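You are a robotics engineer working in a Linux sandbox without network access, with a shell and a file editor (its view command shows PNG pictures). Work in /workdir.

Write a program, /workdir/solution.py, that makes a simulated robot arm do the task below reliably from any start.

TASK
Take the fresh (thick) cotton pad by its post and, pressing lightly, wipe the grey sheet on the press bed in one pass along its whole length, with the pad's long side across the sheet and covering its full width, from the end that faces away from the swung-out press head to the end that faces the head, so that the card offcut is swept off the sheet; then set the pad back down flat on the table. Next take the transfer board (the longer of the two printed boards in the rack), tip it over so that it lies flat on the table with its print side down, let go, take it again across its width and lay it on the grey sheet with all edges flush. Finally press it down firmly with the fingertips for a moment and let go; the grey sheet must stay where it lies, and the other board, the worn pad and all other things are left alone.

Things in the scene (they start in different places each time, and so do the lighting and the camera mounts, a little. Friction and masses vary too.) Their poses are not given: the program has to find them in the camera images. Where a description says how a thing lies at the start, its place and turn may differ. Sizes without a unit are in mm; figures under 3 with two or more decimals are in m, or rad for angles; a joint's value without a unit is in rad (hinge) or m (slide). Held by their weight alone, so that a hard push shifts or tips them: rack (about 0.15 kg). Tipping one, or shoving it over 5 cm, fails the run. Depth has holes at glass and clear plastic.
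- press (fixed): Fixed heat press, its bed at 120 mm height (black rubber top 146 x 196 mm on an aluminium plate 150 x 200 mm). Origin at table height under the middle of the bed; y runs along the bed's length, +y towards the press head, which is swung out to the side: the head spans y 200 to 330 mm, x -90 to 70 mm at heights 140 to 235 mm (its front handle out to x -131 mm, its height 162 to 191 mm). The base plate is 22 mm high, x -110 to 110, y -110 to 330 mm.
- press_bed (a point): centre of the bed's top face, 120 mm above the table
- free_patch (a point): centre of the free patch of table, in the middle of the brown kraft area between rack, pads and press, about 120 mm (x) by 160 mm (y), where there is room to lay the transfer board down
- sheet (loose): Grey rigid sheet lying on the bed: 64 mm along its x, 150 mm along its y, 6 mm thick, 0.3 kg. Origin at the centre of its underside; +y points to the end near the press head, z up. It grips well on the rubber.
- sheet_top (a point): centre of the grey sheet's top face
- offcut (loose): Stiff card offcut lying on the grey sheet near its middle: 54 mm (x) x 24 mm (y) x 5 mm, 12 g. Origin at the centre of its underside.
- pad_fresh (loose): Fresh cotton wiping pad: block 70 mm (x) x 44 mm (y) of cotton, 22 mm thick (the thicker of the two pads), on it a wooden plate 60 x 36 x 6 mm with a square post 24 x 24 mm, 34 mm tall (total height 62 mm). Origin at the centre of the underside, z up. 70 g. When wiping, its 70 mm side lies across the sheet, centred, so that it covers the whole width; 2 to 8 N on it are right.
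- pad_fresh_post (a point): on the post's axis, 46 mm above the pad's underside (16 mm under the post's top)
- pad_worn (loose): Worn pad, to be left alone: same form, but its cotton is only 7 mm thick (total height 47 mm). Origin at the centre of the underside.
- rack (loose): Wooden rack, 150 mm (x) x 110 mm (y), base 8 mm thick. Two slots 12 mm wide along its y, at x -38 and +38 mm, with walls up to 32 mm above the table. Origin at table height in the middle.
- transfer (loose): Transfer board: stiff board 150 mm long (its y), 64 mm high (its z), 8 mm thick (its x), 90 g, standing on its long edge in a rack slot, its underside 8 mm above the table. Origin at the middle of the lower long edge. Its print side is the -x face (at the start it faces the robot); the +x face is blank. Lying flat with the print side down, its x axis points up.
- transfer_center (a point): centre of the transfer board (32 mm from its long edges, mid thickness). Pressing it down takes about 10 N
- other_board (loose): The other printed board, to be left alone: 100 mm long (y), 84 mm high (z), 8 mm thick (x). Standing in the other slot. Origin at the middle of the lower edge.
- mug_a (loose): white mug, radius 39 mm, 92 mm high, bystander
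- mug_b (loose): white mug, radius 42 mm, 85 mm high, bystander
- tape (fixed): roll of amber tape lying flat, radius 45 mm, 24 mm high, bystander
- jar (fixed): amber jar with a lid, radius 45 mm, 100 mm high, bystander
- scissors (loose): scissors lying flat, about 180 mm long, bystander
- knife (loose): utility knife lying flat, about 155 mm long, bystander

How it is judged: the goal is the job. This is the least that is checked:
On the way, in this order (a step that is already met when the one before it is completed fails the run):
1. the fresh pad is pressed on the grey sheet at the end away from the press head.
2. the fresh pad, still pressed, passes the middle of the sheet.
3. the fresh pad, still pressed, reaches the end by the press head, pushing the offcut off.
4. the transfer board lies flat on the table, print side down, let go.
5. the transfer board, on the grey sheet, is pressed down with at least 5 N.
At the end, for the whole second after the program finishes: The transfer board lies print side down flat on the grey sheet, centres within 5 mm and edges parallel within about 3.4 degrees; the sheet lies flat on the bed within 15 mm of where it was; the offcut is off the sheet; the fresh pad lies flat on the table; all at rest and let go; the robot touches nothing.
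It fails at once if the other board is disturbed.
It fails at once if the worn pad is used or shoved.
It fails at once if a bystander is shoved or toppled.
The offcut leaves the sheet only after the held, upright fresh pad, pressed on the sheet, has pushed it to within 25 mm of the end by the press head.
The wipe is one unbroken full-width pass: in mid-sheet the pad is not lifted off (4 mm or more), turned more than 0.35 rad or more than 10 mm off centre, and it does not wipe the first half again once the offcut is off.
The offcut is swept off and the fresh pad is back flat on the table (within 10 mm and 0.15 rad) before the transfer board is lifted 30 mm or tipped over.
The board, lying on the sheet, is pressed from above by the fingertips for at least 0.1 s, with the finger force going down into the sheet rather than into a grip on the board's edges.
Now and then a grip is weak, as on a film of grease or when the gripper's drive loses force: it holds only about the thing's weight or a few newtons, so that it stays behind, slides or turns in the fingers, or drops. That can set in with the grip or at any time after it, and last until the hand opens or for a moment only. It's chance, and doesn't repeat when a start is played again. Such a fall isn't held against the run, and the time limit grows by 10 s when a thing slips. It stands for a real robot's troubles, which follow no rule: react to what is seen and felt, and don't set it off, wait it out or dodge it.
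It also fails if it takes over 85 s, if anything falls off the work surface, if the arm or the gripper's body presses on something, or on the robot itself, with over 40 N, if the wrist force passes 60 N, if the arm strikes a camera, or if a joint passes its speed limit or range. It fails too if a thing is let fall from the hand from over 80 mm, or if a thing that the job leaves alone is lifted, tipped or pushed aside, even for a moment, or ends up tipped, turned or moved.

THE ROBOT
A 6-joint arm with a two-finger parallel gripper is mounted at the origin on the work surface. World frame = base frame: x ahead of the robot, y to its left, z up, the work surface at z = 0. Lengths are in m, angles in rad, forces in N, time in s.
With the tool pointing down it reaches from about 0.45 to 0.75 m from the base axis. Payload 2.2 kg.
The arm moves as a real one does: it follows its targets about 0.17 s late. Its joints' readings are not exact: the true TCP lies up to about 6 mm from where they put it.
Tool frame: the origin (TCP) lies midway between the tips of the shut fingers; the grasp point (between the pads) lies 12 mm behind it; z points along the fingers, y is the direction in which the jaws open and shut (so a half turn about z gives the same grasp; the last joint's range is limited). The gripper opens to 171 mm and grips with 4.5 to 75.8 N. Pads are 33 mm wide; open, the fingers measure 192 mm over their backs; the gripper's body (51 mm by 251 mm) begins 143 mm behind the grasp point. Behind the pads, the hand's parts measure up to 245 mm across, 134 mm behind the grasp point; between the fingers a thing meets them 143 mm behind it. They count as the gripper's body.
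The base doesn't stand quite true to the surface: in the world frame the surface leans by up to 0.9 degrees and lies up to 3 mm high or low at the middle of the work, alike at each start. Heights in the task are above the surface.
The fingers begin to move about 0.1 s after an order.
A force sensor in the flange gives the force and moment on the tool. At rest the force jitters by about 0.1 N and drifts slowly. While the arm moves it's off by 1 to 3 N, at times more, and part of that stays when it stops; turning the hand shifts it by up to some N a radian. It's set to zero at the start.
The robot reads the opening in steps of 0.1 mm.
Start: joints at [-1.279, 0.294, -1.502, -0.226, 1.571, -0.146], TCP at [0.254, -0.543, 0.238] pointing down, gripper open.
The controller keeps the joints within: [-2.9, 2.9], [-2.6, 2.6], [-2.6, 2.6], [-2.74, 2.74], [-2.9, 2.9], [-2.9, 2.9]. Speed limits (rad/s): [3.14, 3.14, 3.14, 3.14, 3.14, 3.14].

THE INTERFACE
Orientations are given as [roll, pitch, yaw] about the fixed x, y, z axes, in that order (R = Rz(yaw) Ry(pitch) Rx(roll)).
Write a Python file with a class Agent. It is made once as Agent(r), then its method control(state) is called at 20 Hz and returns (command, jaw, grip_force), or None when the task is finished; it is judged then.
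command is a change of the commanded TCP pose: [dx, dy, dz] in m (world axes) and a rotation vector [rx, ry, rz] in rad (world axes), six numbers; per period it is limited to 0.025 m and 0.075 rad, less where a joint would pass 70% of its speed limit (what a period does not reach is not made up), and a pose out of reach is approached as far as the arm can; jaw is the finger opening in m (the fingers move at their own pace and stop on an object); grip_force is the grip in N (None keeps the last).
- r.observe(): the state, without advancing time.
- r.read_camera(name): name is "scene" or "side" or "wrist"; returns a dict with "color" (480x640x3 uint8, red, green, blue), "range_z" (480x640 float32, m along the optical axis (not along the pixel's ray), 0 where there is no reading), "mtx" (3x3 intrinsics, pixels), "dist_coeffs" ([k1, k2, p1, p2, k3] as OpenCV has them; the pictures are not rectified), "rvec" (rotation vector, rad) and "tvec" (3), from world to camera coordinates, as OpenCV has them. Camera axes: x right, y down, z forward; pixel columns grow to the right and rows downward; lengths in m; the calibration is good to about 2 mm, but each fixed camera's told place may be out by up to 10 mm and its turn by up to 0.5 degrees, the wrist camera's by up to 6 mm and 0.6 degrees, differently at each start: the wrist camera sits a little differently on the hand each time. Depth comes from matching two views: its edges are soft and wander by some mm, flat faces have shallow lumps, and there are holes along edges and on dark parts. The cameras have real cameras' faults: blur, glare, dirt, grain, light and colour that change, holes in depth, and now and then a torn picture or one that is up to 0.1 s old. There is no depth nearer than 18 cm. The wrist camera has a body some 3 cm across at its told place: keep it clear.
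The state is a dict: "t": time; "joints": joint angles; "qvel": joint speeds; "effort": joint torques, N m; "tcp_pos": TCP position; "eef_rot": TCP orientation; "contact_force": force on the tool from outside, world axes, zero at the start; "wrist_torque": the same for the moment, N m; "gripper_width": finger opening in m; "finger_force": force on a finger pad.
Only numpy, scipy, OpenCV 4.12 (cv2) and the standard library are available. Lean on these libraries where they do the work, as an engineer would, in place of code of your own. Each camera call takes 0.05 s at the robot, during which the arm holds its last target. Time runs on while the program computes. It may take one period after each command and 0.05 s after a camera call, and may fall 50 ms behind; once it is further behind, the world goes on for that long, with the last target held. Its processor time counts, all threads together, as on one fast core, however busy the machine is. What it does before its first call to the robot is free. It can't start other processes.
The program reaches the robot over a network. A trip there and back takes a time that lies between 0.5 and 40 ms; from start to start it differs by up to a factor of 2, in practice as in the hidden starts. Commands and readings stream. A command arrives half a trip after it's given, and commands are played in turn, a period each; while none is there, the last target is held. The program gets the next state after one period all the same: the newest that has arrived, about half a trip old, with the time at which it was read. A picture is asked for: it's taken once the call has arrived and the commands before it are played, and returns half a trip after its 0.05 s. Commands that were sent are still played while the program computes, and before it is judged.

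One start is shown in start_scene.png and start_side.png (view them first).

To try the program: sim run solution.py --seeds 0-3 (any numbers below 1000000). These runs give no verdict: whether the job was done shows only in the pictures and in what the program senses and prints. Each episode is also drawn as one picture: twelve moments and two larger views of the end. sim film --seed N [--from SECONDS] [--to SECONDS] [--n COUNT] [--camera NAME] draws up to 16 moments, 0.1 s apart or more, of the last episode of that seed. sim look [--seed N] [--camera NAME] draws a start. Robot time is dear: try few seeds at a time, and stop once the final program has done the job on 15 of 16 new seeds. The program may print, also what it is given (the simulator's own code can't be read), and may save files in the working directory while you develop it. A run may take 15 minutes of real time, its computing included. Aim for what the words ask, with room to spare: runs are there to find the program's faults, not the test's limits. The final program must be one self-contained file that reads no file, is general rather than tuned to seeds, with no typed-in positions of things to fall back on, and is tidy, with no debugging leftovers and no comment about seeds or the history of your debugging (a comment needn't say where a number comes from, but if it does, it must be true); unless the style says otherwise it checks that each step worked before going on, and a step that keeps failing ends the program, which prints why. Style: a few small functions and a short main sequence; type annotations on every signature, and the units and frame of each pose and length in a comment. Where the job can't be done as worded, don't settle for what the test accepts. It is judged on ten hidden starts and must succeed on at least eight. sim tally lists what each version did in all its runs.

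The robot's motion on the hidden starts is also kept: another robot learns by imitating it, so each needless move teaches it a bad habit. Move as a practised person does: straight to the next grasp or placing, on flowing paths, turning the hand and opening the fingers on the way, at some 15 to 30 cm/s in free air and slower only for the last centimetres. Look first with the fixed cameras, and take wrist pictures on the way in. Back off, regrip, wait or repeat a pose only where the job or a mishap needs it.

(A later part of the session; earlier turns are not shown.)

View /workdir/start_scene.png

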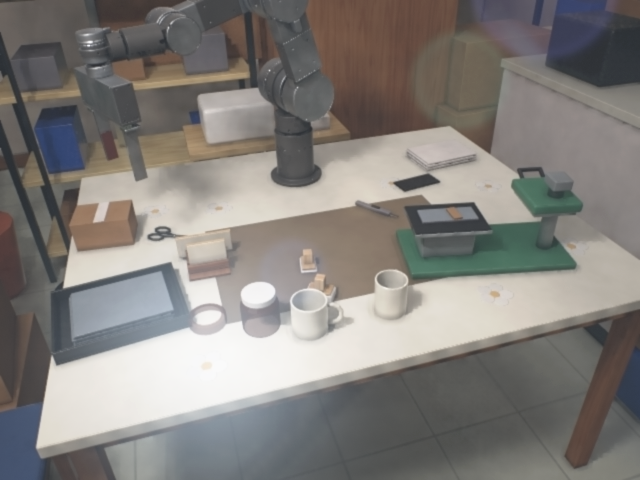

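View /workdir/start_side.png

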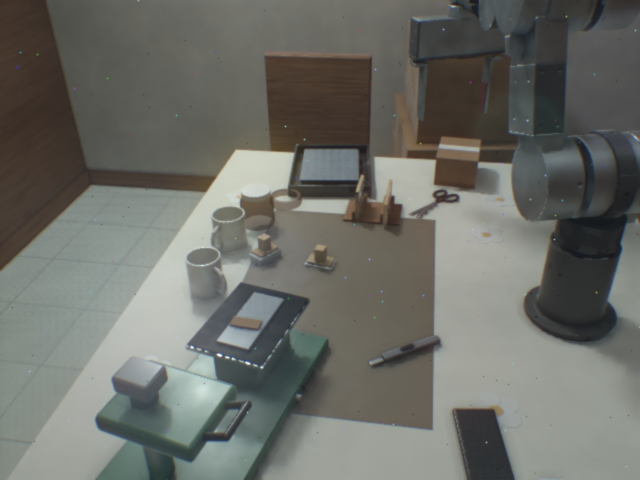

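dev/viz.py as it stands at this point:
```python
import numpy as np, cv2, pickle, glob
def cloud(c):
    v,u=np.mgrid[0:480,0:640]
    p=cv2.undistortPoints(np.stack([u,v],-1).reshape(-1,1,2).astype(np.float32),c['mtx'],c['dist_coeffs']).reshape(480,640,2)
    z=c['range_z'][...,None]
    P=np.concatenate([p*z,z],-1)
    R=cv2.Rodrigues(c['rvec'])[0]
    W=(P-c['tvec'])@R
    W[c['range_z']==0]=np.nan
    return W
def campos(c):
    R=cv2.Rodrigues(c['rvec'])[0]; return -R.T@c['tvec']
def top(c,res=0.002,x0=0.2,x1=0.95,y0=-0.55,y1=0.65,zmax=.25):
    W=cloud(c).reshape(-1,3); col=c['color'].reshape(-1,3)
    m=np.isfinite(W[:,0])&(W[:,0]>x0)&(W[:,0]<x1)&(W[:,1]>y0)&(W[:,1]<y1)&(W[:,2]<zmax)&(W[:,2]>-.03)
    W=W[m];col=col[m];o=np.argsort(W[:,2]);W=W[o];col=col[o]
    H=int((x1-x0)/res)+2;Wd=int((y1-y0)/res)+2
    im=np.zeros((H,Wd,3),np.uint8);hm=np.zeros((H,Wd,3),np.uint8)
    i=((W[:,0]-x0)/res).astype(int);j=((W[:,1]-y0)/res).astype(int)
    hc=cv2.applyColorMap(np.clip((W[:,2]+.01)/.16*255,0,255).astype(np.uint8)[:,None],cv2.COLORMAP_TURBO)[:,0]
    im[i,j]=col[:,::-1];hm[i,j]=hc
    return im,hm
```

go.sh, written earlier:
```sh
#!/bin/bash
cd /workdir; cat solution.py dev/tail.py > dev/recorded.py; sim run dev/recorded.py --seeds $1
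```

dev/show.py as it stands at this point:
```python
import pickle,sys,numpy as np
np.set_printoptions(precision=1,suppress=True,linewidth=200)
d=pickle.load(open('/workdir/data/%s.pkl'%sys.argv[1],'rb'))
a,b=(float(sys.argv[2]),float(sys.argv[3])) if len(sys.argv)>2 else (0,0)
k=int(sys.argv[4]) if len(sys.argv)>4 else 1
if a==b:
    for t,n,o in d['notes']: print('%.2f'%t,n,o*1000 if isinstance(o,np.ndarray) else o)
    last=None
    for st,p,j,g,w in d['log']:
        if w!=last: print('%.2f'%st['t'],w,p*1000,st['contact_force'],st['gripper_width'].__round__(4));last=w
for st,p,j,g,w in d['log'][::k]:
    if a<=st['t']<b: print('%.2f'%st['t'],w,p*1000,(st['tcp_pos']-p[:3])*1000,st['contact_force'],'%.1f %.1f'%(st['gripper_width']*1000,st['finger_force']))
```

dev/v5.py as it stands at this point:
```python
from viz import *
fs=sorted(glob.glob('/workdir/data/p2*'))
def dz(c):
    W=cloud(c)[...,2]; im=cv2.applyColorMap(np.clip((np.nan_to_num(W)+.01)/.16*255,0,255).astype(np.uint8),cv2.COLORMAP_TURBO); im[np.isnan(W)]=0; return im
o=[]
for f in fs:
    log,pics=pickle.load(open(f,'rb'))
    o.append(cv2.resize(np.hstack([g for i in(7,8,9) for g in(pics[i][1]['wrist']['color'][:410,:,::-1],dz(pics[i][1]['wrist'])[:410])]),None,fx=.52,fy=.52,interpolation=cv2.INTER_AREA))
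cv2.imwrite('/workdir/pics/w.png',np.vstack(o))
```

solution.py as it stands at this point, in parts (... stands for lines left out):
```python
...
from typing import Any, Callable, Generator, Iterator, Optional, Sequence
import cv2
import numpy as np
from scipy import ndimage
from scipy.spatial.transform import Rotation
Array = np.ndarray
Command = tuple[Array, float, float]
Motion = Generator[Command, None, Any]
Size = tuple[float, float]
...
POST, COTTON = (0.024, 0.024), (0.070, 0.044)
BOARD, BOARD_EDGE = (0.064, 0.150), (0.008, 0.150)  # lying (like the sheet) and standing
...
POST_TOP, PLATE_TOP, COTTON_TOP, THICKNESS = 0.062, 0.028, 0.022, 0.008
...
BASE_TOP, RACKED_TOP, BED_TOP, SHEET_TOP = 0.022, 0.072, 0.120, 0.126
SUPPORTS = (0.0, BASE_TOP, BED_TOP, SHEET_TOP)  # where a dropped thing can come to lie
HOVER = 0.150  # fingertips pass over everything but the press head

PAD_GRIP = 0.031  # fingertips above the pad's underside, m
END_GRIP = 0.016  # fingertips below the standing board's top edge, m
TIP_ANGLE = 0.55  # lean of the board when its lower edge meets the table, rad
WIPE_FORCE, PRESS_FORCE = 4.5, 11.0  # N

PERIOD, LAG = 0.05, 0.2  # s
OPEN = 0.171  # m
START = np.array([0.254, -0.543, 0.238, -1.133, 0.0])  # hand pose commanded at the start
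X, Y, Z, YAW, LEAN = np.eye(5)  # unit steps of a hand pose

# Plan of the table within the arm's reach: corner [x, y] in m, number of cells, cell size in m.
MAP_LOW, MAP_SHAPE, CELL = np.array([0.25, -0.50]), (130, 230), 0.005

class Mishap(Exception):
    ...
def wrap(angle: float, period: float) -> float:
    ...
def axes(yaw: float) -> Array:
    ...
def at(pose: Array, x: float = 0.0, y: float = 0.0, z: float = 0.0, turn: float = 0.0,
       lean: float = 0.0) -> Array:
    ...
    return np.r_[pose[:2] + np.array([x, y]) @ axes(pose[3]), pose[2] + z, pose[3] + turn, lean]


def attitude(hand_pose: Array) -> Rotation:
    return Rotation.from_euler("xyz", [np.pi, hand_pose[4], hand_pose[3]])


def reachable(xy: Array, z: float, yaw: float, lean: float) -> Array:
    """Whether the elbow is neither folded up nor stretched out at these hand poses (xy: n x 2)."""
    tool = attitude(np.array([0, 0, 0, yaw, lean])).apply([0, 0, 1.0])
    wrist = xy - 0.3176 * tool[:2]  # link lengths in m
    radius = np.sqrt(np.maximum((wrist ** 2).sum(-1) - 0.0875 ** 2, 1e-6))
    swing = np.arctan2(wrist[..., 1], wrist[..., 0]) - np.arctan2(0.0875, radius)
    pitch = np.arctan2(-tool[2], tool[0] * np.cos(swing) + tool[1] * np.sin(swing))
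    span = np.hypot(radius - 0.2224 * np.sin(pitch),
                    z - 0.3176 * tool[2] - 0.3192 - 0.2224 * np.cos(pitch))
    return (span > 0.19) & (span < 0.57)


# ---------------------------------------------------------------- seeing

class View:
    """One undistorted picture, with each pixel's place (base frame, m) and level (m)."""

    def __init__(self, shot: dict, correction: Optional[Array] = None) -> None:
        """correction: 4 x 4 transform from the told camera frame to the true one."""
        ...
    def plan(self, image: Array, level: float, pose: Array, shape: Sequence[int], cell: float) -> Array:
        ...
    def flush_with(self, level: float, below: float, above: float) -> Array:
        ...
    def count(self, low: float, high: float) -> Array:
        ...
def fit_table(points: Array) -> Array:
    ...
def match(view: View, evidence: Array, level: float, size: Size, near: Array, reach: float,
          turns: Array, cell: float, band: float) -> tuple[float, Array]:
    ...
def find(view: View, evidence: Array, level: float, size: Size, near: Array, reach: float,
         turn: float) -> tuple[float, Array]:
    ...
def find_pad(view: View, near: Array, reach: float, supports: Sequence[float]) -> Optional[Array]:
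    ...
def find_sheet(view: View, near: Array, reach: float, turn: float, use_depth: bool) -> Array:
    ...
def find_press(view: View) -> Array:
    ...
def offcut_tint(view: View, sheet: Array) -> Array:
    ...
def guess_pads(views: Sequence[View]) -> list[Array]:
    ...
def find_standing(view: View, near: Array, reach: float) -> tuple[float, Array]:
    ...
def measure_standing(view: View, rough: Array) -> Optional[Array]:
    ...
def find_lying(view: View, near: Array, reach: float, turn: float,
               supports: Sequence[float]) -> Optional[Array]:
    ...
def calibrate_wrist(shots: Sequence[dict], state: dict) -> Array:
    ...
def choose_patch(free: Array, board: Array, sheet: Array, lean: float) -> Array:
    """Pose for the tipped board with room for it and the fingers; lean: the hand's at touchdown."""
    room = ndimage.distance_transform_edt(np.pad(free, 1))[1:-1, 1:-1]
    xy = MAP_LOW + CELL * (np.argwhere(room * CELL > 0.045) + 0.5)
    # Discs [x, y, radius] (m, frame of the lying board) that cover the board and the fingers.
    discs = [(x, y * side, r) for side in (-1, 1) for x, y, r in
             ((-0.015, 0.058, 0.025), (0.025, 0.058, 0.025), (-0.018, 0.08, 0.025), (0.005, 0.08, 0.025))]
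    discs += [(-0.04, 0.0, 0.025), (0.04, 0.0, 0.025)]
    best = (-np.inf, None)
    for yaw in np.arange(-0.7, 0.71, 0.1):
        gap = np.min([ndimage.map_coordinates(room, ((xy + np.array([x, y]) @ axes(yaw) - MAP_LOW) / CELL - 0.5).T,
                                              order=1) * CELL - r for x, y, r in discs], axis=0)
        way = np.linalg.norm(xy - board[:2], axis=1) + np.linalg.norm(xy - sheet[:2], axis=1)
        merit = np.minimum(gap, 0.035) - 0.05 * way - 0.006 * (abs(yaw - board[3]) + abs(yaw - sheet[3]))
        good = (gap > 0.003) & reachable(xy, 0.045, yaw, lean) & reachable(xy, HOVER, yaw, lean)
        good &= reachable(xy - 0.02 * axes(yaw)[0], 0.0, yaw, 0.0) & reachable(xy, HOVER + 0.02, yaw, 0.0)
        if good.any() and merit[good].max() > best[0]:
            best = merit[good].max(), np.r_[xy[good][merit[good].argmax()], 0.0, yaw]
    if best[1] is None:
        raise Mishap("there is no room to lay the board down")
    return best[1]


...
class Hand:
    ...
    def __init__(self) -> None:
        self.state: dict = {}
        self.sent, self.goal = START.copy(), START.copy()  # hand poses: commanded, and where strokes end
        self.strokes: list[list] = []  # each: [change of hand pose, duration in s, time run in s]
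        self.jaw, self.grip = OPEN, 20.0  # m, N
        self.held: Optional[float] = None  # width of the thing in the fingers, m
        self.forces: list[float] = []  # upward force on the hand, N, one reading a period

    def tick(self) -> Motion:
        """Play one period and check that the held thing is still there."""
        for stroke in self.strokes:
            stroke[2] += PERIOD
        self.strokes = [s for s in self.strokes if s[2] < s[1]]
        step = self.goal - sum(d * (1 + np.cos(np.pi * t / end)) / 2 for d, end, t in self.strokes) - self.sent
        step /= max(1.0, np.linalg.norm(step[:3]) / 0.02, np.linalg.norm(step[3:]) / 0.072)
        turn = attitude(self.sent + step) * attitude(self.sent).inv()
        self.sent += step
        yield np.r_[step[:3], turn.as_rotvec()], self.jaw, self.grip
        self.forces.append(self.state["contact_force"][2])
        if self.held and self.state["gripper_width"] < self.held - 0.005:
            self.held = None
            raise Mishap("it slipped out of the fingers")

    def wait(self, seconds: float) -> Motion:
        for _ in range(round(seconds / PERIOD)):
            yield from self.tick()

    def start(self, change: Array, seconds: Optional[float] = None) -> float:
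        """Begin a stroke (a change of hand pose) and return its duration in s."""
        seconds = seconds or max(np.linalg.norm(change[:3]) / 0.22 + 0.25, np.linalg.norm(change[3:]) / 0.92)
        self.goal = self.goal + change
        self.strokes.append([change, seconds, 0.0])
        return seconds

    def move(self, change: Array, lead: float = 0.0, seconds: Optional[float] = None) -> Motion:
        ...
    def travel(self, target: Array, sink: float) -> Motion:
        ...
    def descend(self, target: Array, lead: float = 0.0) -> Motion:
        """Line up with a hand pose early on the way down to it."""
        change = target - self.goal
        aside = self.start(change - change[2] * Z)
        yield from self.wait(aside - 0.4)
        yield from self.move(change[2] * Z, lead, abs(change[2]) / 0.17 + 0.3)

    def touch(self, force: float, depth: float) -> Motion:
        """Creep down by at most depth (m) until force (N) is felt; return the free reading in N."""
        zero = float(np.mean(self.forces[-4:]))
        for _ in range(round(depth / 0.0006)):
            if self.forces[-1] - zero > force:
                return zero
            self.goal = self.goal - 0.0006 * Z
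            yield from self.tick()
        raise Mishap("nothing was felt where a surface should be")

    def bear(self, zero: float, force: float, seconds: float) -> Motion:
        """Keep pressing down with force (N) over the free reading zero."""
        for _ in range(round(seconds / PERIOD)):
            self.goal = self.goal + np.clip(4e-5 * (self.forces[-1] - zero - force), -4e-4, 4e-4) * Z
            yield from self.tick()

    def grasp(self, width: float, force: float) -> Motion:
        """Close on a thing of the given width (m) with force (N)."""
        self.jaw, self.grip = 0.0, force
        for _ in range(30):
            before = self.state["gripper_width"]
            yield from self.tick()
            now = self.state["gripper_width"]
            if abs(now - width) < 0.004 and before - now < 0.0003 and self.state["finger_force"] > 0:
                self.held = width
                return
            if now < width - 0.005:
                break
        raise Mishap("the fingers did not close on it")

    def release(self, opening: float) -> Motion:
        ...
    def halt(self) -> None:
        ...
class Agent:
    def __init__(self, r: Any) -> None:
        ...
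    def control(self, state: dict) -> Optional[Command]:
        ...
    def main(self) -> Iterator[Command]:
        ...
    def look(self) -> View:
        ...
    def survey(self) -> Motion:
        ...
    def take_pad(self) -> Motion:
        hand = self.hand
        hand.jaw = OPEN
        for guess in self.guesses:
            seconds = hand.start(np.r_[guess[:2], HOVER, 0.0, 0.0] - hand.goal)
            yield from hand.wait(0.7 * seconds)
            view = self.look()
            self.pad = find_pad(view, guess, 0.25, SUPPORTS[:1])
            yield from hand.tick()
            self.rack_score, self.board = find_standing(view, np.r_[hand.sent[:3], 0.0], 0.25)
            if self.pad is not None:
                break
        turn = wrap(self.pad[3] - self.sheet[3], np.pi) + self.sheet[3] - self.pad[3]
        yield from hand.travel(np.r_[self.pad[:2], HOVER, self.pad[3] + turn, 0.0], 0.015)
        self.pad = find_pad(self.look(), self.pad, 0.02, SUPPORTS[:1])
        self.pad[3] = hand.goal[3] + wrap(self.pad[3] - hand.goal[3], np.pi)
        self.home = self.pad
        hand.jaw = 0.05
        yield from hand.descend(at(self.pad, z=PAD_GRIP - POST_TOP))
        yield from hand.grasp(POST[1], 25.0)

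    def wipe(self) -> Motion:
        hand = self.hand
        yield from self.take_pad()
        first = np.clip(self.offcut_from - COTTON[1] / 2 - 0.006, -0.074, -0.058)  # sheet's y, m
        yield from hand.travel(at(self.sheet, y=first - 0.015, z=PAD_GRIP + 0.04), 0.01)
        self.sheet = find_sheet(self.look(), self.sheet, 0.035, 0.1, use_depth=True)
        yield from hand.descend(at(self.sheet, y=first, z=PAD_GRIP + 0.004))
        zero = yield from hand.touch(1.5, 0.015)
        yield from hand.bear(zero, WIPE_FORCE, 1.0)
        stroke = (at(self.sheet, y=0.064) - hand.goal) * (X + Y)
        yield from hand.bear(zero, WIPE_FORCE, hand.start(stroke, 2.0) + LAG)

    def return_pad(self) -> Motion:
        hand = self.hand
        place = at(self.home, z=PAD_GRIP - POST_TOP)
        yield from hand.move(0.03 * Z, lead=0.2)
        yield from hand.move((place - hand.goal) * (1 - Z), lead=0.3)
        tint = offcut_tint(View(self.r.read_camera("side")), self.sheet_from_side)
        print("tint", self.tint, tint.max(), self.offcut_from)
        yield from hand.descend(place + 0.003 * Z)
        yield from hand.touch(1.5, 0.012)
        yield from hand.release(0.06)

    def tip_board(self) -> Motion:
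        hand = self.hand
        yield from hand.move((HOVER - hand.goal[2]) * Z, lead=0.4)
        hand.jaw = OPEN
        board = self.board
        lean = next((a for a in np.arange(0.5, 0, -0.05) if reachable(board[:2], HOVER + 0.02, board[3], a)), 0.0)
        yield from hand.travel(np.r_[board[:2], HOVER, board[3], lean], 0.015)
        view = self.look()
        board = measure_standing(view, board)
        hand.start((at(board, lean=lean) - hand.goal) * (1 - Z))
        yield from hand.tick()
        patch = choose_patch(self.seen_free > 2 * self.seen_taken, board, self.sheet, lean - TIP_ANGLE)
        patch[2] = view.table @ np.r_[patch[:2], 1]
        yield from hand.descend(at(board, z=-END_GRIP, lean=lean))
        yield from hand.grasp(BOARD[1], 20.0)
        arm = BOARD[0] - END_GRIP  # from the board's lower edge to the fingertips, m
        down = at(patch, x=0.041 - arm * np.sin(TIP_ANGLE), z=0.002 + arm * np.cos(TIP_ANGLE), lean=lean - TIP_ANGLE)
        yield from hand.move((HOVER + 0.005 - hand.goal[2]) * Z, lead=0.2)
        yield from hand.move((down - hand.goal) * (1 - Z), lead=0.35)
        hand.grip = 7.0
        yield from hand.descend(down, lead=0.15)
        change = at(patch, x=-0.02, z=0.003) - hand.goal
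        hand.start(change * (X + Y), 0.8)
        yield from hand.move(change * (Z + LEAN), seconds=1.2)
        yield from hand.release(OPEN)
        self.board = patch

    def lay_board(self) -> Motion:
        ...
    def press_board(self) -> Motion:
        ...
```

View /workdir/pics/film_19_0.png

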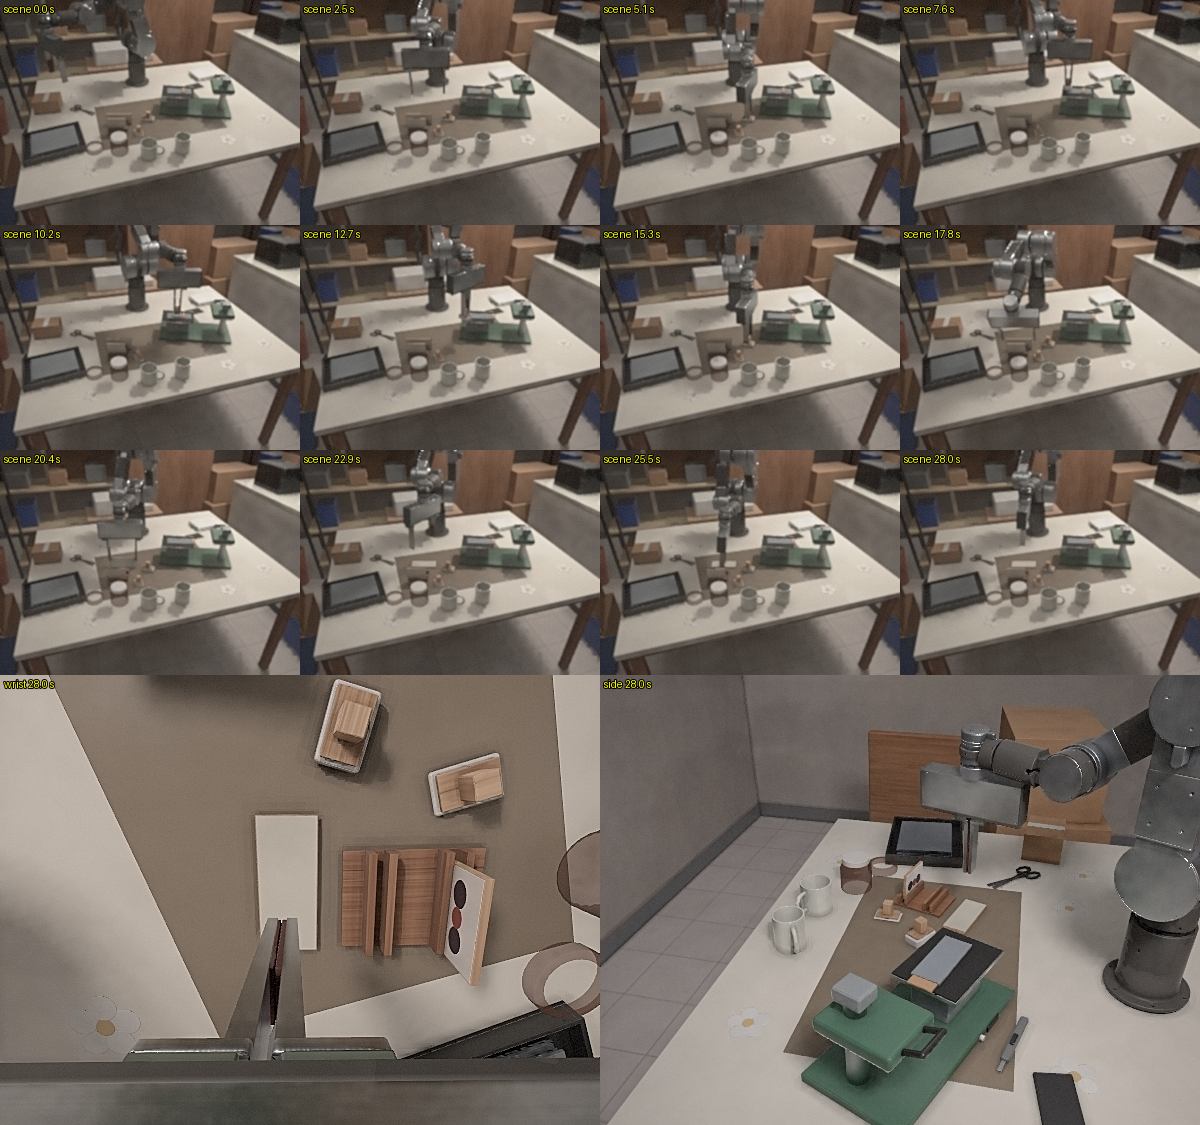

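```bash
cd /workdir; python3 - <<'E'
s=open('solution.py').read()
a=s.index('def reachable('); b=s.index('# ---------------------------------------------------------------- seeing')
s=s[:a]+'''def joints(xy: Array, z: float, yaw: float, lean: float) -> Array:
    """Angles (rad) of the first four joints at one or many hand poses (xy: 2 or n x 2, m)."""
    offset, shoulder, upper, fore, wrist, hand = 0.0875, 0.3192, 0.3147, 0.2872, 0.2224, 0.3176  # links, m
    back = np.sin(lean) * axes(yaw)[0]  # level part of the direction from the fingertips to the wrist
    x, y = (xy + hand * back).T
    radius = np.sqrt(np.maximum(x * x + y * y - offset ** 2, 1e-6))
    swing = np.arctan2(y, x) - np.arctan2(offset, radius)
    pitch = np.arctan2(np.cos(lean), -back[0] * np.cos(swing) - back[1] * np.sin(swing))
    out, up = radius - wrist * np.sin(pitch), z + hand * np.cos(lean) - shoulder - wrist * np.cos(pitch)
    bend = np.arccos(np.clip((out ** 2 + up ** 2 - upper ** 2 - fore ** 2) / (2 * upper * fore), -1, 1))
    rise = np.arctan2(out, up) - np.arctan2(fore * np.sin(bend), upper + fore * np.cos(bend))
    return np.array([swing, rise, -bend, pitch - rise - bend])


def reachable(xy: Array, z: float, yaw: float, lean: float) -> Array:
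    """Whether the elbow is neither folded up nor stretched out at these hand poses."""
    elbow = joints(xy, z, yaw, lean)[2]
    return (elbow > -2.5) & (elbow < -0.65)


'''+s[b:]
a=s.index('    def tick(self)'); b=s.index('    def start(self')
s=s[:a]+'''    def aim(self, clock: float) -> Array:
        """The hand pose that the strokes add up to at a time (s) on their clock."""
        return self.goal - sum(change * (1 + np.cos(np.pi * (clock - begin) / (end - begin))) / 2
                               for change, begin, end in self.strokes if clock < end)

    def tick(self) -> Motion:
        """Play one period, slowed if the arm could not follow, and check the held thing is still there."""
        ahead = self.aim(self.clock + PERIOD)
        swing = joints(ahead[:2], *ahead[2:]) - joints(self.sent[:2], *self.sent[2:])
        step = ahead - self.sent
        self.clock += PERIOD / max(1.0, np.abs(np.r_[swing, swing[0] - step[3]]).max() / 0.09,
                                   np.linalg.norm(step[3:]) / 0.07, np.linalg.norm(step[:3]) / 0.02)
        before, self.sent = self.sent, self.aim(self.clock)
        turn = attitude(self.sent) * attitude(before).inv()
        yield np.r_[self.sent[:3] - before[:3], turn.as_rotvec()], self.jaw, self.grip
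        self.forces.append(self.state["contact_force"][2])
        if self.held and self.state["gripper_width"] < self.held - 0.005:
            self.held = None
            raise Mishap("it slipped out of the fingers")

    def wait(self, seconds: float) -> Motion:
        end = self.clock + seconds - PERIOD / 2
        while self.clock < end:
            yield from self.tick()

'''+s[b:]
s=s.replace('''self.strokes: list[list] = []  # each: [change of hand pose, duration in s, time run in s]''','''self.strokes: list[tuple[Array, float, float]] = []  # change of hand pose, begin and end in s
        self.clock = 0.0  # s''')
s=s.replace("self.strokes.append([change, seconds, 0.0])","self.strokes.append((change, self.clock, self.clock + seconds))")
a=s.index('    def touch(self'); b=s.index('    def grasp(self')
s=s[:a]+'''    def touch(self, depth: float) -> Motion:
        """Creep down by at most depth (m) until something is felt; return the free force reading in N."""
        for _ in range(round(depth / CREEP / PERIOD)):
            zero = float(np.median(self.forces[-9:-2]))
            if self.forces[-1] - zero > 1.3 and self.state["tcp_pos"][2] - self.sent[2] < 0.005:
                self.goal[2] = self.state["tcp_pos"][2] - 0.0008
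                return zero
            self.goal[2] -= CREEP * PERIOD
            yield from self.tick()
        raise Mishap("nothing was felt where a surface should be")

    def bear(self, zero: float, force: float, seconds: float) -> Motion:
        """Keep pressing down with force (N) over the free reading zero; return the forces felt."""
        felt, excess = [], 0.0
        for _ in range(round(seconds / PERIOD)):
            felt.append(self.forces[-1] - zero)
            last, excess = excess, np.clip(felt[-1] - force, -6, 6)
            self.goal[2] += 1.5e-4 * (excess - last) + 5e-4 * excess * PERIOD
            yield from self.tick()
        self.goal[2] -= 1.5e-4 * excess
        return np.array(felt)

'''+s[b:]
s=s.replace("OPEN = 0.171  # m","OPEN, CREEP = 0.171, 0.007  # m, m/s")
s=s.replace("touch(1.5, ","touch(")
s=s.replace("z=PAD_GRIP + 0.004))","z=PAD_GRIP + 0.0035))")
s=s.replace('''        yield from hand.bear(zero, WIPE_FORCE, 1.0)
        stroke = (at(self.sheet, y=0.064) - hand.goal) * (X + Y)
''','''        yield from hand.bear(zero, WIPE_FORCE, 0.4)
        stroke = (at(self.sheet, y=0.064) - hand.goal) * (X + Y)
        stroke[2] = view.table[:2] @ stroke[:2]
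''').replace('''        self.sheet = find_sheet(self.look(), self.sheet, 0.035''','''        view = self.look()
        self.sheet = find_sheet(view, self.sheet, 0.035''')
s=s.replace("hand.move(0.03 * Z, lead=0.2)","hand.move(0.045 * Z, lead=0.2)")
s=s.replace("merit = np.minimum(gap, 0.035) - 0.05 * way - 0.006 * (abs(yaw - board[3]) + abs(yaw - sheet[3]))",
"""folded = np.maximum(-2.3 - joints(xy, 0.0, yaw, 0.0)[2], 0)
        merit = (np.minimum(gap, 0.04) - 0.04 * way - 0.06 * folded
                 - 0.006 * (abs(yaw - board[3]) + abs(yaw - sheet[3])))""")
open('solution.py','w').write(s)
E
dev/go.sh 0-1
```

```text
seed 0: ran (36.31 s)
  peaks (forces smoothed over 0.04 s; joint_speed as a share of its limit): {'wrist_N': 19.0, 'joint_speed': 0.57}
  printed:
    tint 0.3204568 0.07721099 0.0040000000000000036
    saved r_1799219595573 t=34.8
seed 1: ran (37.2 s)
  peaks (forces smoothed over 0.04 s; joint_speed as a share of its limit): {'wrist_N': 22.59, 'joint_speed': 0.43}
  printed:
    tint 0.3282326 0.10530943 -0.009999999999999995
    saved r_1799219596377 t=35.7
seed 0 drawn, picture: /workdir/pics/film_21_0.png
seed 1 drawn, picture: /workdir/pics/film_21_1.png
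2 run
```

```bash
cd /workdir; cat > dev/forces.py <<'E'
import pickle,sys,numpy as np,itertools
np.set_printoptions(precision=1,suppress=True,linewidth=250)
for n in sys.argv[1:]:
    d=pickle.load(open('/workdir/data/%s.pkl'%n,'rb'));L=d['log'];print(n)
    for t,nn,o in d['notes']: print('  %.2f'%t,nn,o*1000 if isinstance(o,np.ndarray) else o)
    F=np.array([l[0]['contact_force'][2] for l in L]);Zm=np.array([l[0]['tcp_pos'][2] for l in L])*1000;Zc=np.array([l[1][2] for l in L])*1000
    for w,g in itertools.groupby(range(len(L)),lambda i:L[i][4]):
        g=list(g)
        if w.endswith('touch'):
            a,b=g[0],g[-1];z=np.median(F[b-8:b-1]);print(' ',w,'t %.2f-%.2f'%(L[a][0]['t'],L[b][0]['t']),'start %.1f meas %.1f'%(Zc[a],Zm[b+1]),F[b-3:b+9]-z)
        if w.endswith('bear'): print('    bear',(F[g]-z)[::2])
E
python3 dev/forces.py r_1799219595573 r_1799219596377
cat > dev/shots.py <<'E'
import sys;sys.path.insert(0,'/workdir/dev')
from viz import *
d=pickle.load(open('/workdir/data/%s.pkl'%sys.argv[1],'rb'))
def dz(c):
    W=cloud(c)[...,2]; im=cv2.applyColorMap(np.clip((np.nan_to_num(W)+.01)/.22*255,0,255).astype(np.uint8),cv2.COLORMAP_TURBO); im[np.isnan(W)]=0; return im
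o=[]
for t,n,c,st,w in d['shots'][5:]:
    if n!='wrist':continue
    im=np.hstack([c['color'][:420,:,::-1],dz(c)[:420]]);cv2.putText(im,'%.1f %s'%(t,w),(5,25),0,.8,(0,255,255),2);o.append(cv2.resize(im,None,fx=.75,fy=.75,interpolation=cv2.INTER_AREA))
if len(o)%2:o.append(o[-1]*0)
cv2.imwrite('/workdir/pics/w.png',np.vstack([np.hstack(o[i:i+2]) for i in range(0,len(o),2)]))
E
python3 dev/shots.py r_1799219596377
```

View /workdir/pics/w.png

View /workdir/pics/film_21_1.png

```text
r_1799219595573
  0.00 find_press [ 427.4  166.5  120.  -328.7]
  0.00 find_sheet [ 440.6  160.4  111.  -335.7]
  2.33 find_pad [517.6 -64.8  59.4 959.6]
  2.44 find_standing (np.float64(0.616950007452431), array([ 0.5, -0.2,  0.1, -0.3]))
  3.74 find_pad [ 518.5  -65.2   58.3 1000.8]
  7.36 find_sheet [ 439.7  160.8  120.  -321.7]
  16.74 measure_standing [ 509.4 -234.3   70.2 -280.5]
  16.86 choose_patch [607.5   2.5   0.  100. ]
  24.26 find_lying [605.3  -0.2   3.6 100. ]
  28.77 find_sheet [ 442.   167.9  118.9 -328.7]
  wipe/touch t 7.83-8.28 start 154.2 meas 153.4 [0.5 0.4 0.7 0.4 2.2 3.9 5.4 4.9 4.9 4.8 5.4 5.7]
    bear [2.2 5.4 4.9 5.4 5.9 5.6 5.4 4.8 6.  5.7 5.6 5.7 5.1 5.5 4.7 4.6 4.5 3.2 3.2 3.5 3.9 3.8 3.7 4.  4.  3.8]
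  return_pad/touch t 13.84-14.34 start 30.0 meas 29.0 [ 0.   0.  -0.2 -0.2  2.7  4.7  8.3  0.9 -0.7 -0.2  0.2 -0. ]
  lay_board/touch t 25.38-26.18 start -0.7 meas -4.2 [ 0.1  0.  -0.1 -0.4  5.  12.1 15.2 13.8  3.3 -0.8 -0.6 -0.4]
  lay_board/touch t 29.59-30.39 start 124.6 meas 121.4 [-0.1 -0.  -0.1  0.9  3.   4.7  6.4  1.9  0.1  0.9  1.5  1.3]
  press_board/touch t 31.76-32.46 start 130.6 meas 127.5 [-0.3  0.   0.  -0.1  2.3  2.5  3.8  5.3  6.6  7.9  8.1  8.3]
    bear [ 2.3  3.8  6.6  8.1  8.1  8.2  8.9  9.3  9.3  9.4  9.9 10.  10.  10.2 10.3]
r_1799219596377
  0.00 find_press [620.9 315.  120.  678.5]
  0.00 find_sheet [619.8 307.7 120.  599.2]
  2.71 find_pad [  567.5    42.5    57.7 -2037.1]
  2.83 find_standing (np.float64(0.5928585753214798), array([ 0.5, -0.3,  0.1,  0.2]))
  4.28 find_pad [  571.     42.7    57.5 -2052.1]
  7.73 find_sheet [620.5 302.6 118.1 617.8]
  17.41 measure_standing [ 473.3 -263.7   70.9  207.2]
  17.52 choose_patch [472.5 -62.5   0.  600. ]
  24.57 find_lying [473.6 -64.2   4.7 607. ]
  29.73 find_sheet [623.3 302.2 117.7 631.8]
  wipe/touch t 8.25-8.75 start 152.3 meas 151.6 [ 0.1  0.  -0.1  0.7  1.9  3.7  5.6  5.2  4.7  4.9  5.2  5.5]
    bear [1.9 5.6 4.7 5.2 5.6 6.  5.3 4.5 5.5 5.5 5.6 4.7 4.5 4.6 4.8 4.1 4.  3.9 3.6 4.2 4.1 4.4 4.  4.  4.4 4. ]
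  return_pad/touch t 14.31-14.86 start 29.1 meas 28.1 [ 0.2  0.  -0.2  0.7  5.1  7.8  9.1  1.1  0.1  0.7  0.6 -0.3]
  lay_board/touch t 25.68-26.48 start 0.3 meas -3.3 [ 0.1  0.1 -0.1  0.1  8.6 18.7 21.7 15.2  0.8  0.1  0.2  0.1]
  lay_board/touch t 30.50-31.25 start 123.3 meas 119.9 [-0.   0.   0.3  0.2  1.3  2.3  3.1  1.3  0.9  0.9  1.4  1.3]
  press_board/touch t 32.56-33.36 start 129.3 meas 126.0 [0.1 0.1 0.1 1.1 3.8 4.  4.9 5.5 5.9 5.9 6.1 6.2]
    bear [3.8 4.9 5.9 6.1 6.5 7.2 7.4 7.6 8.2 8.5 8.8 9.  9.3 9.4 9.5]
```

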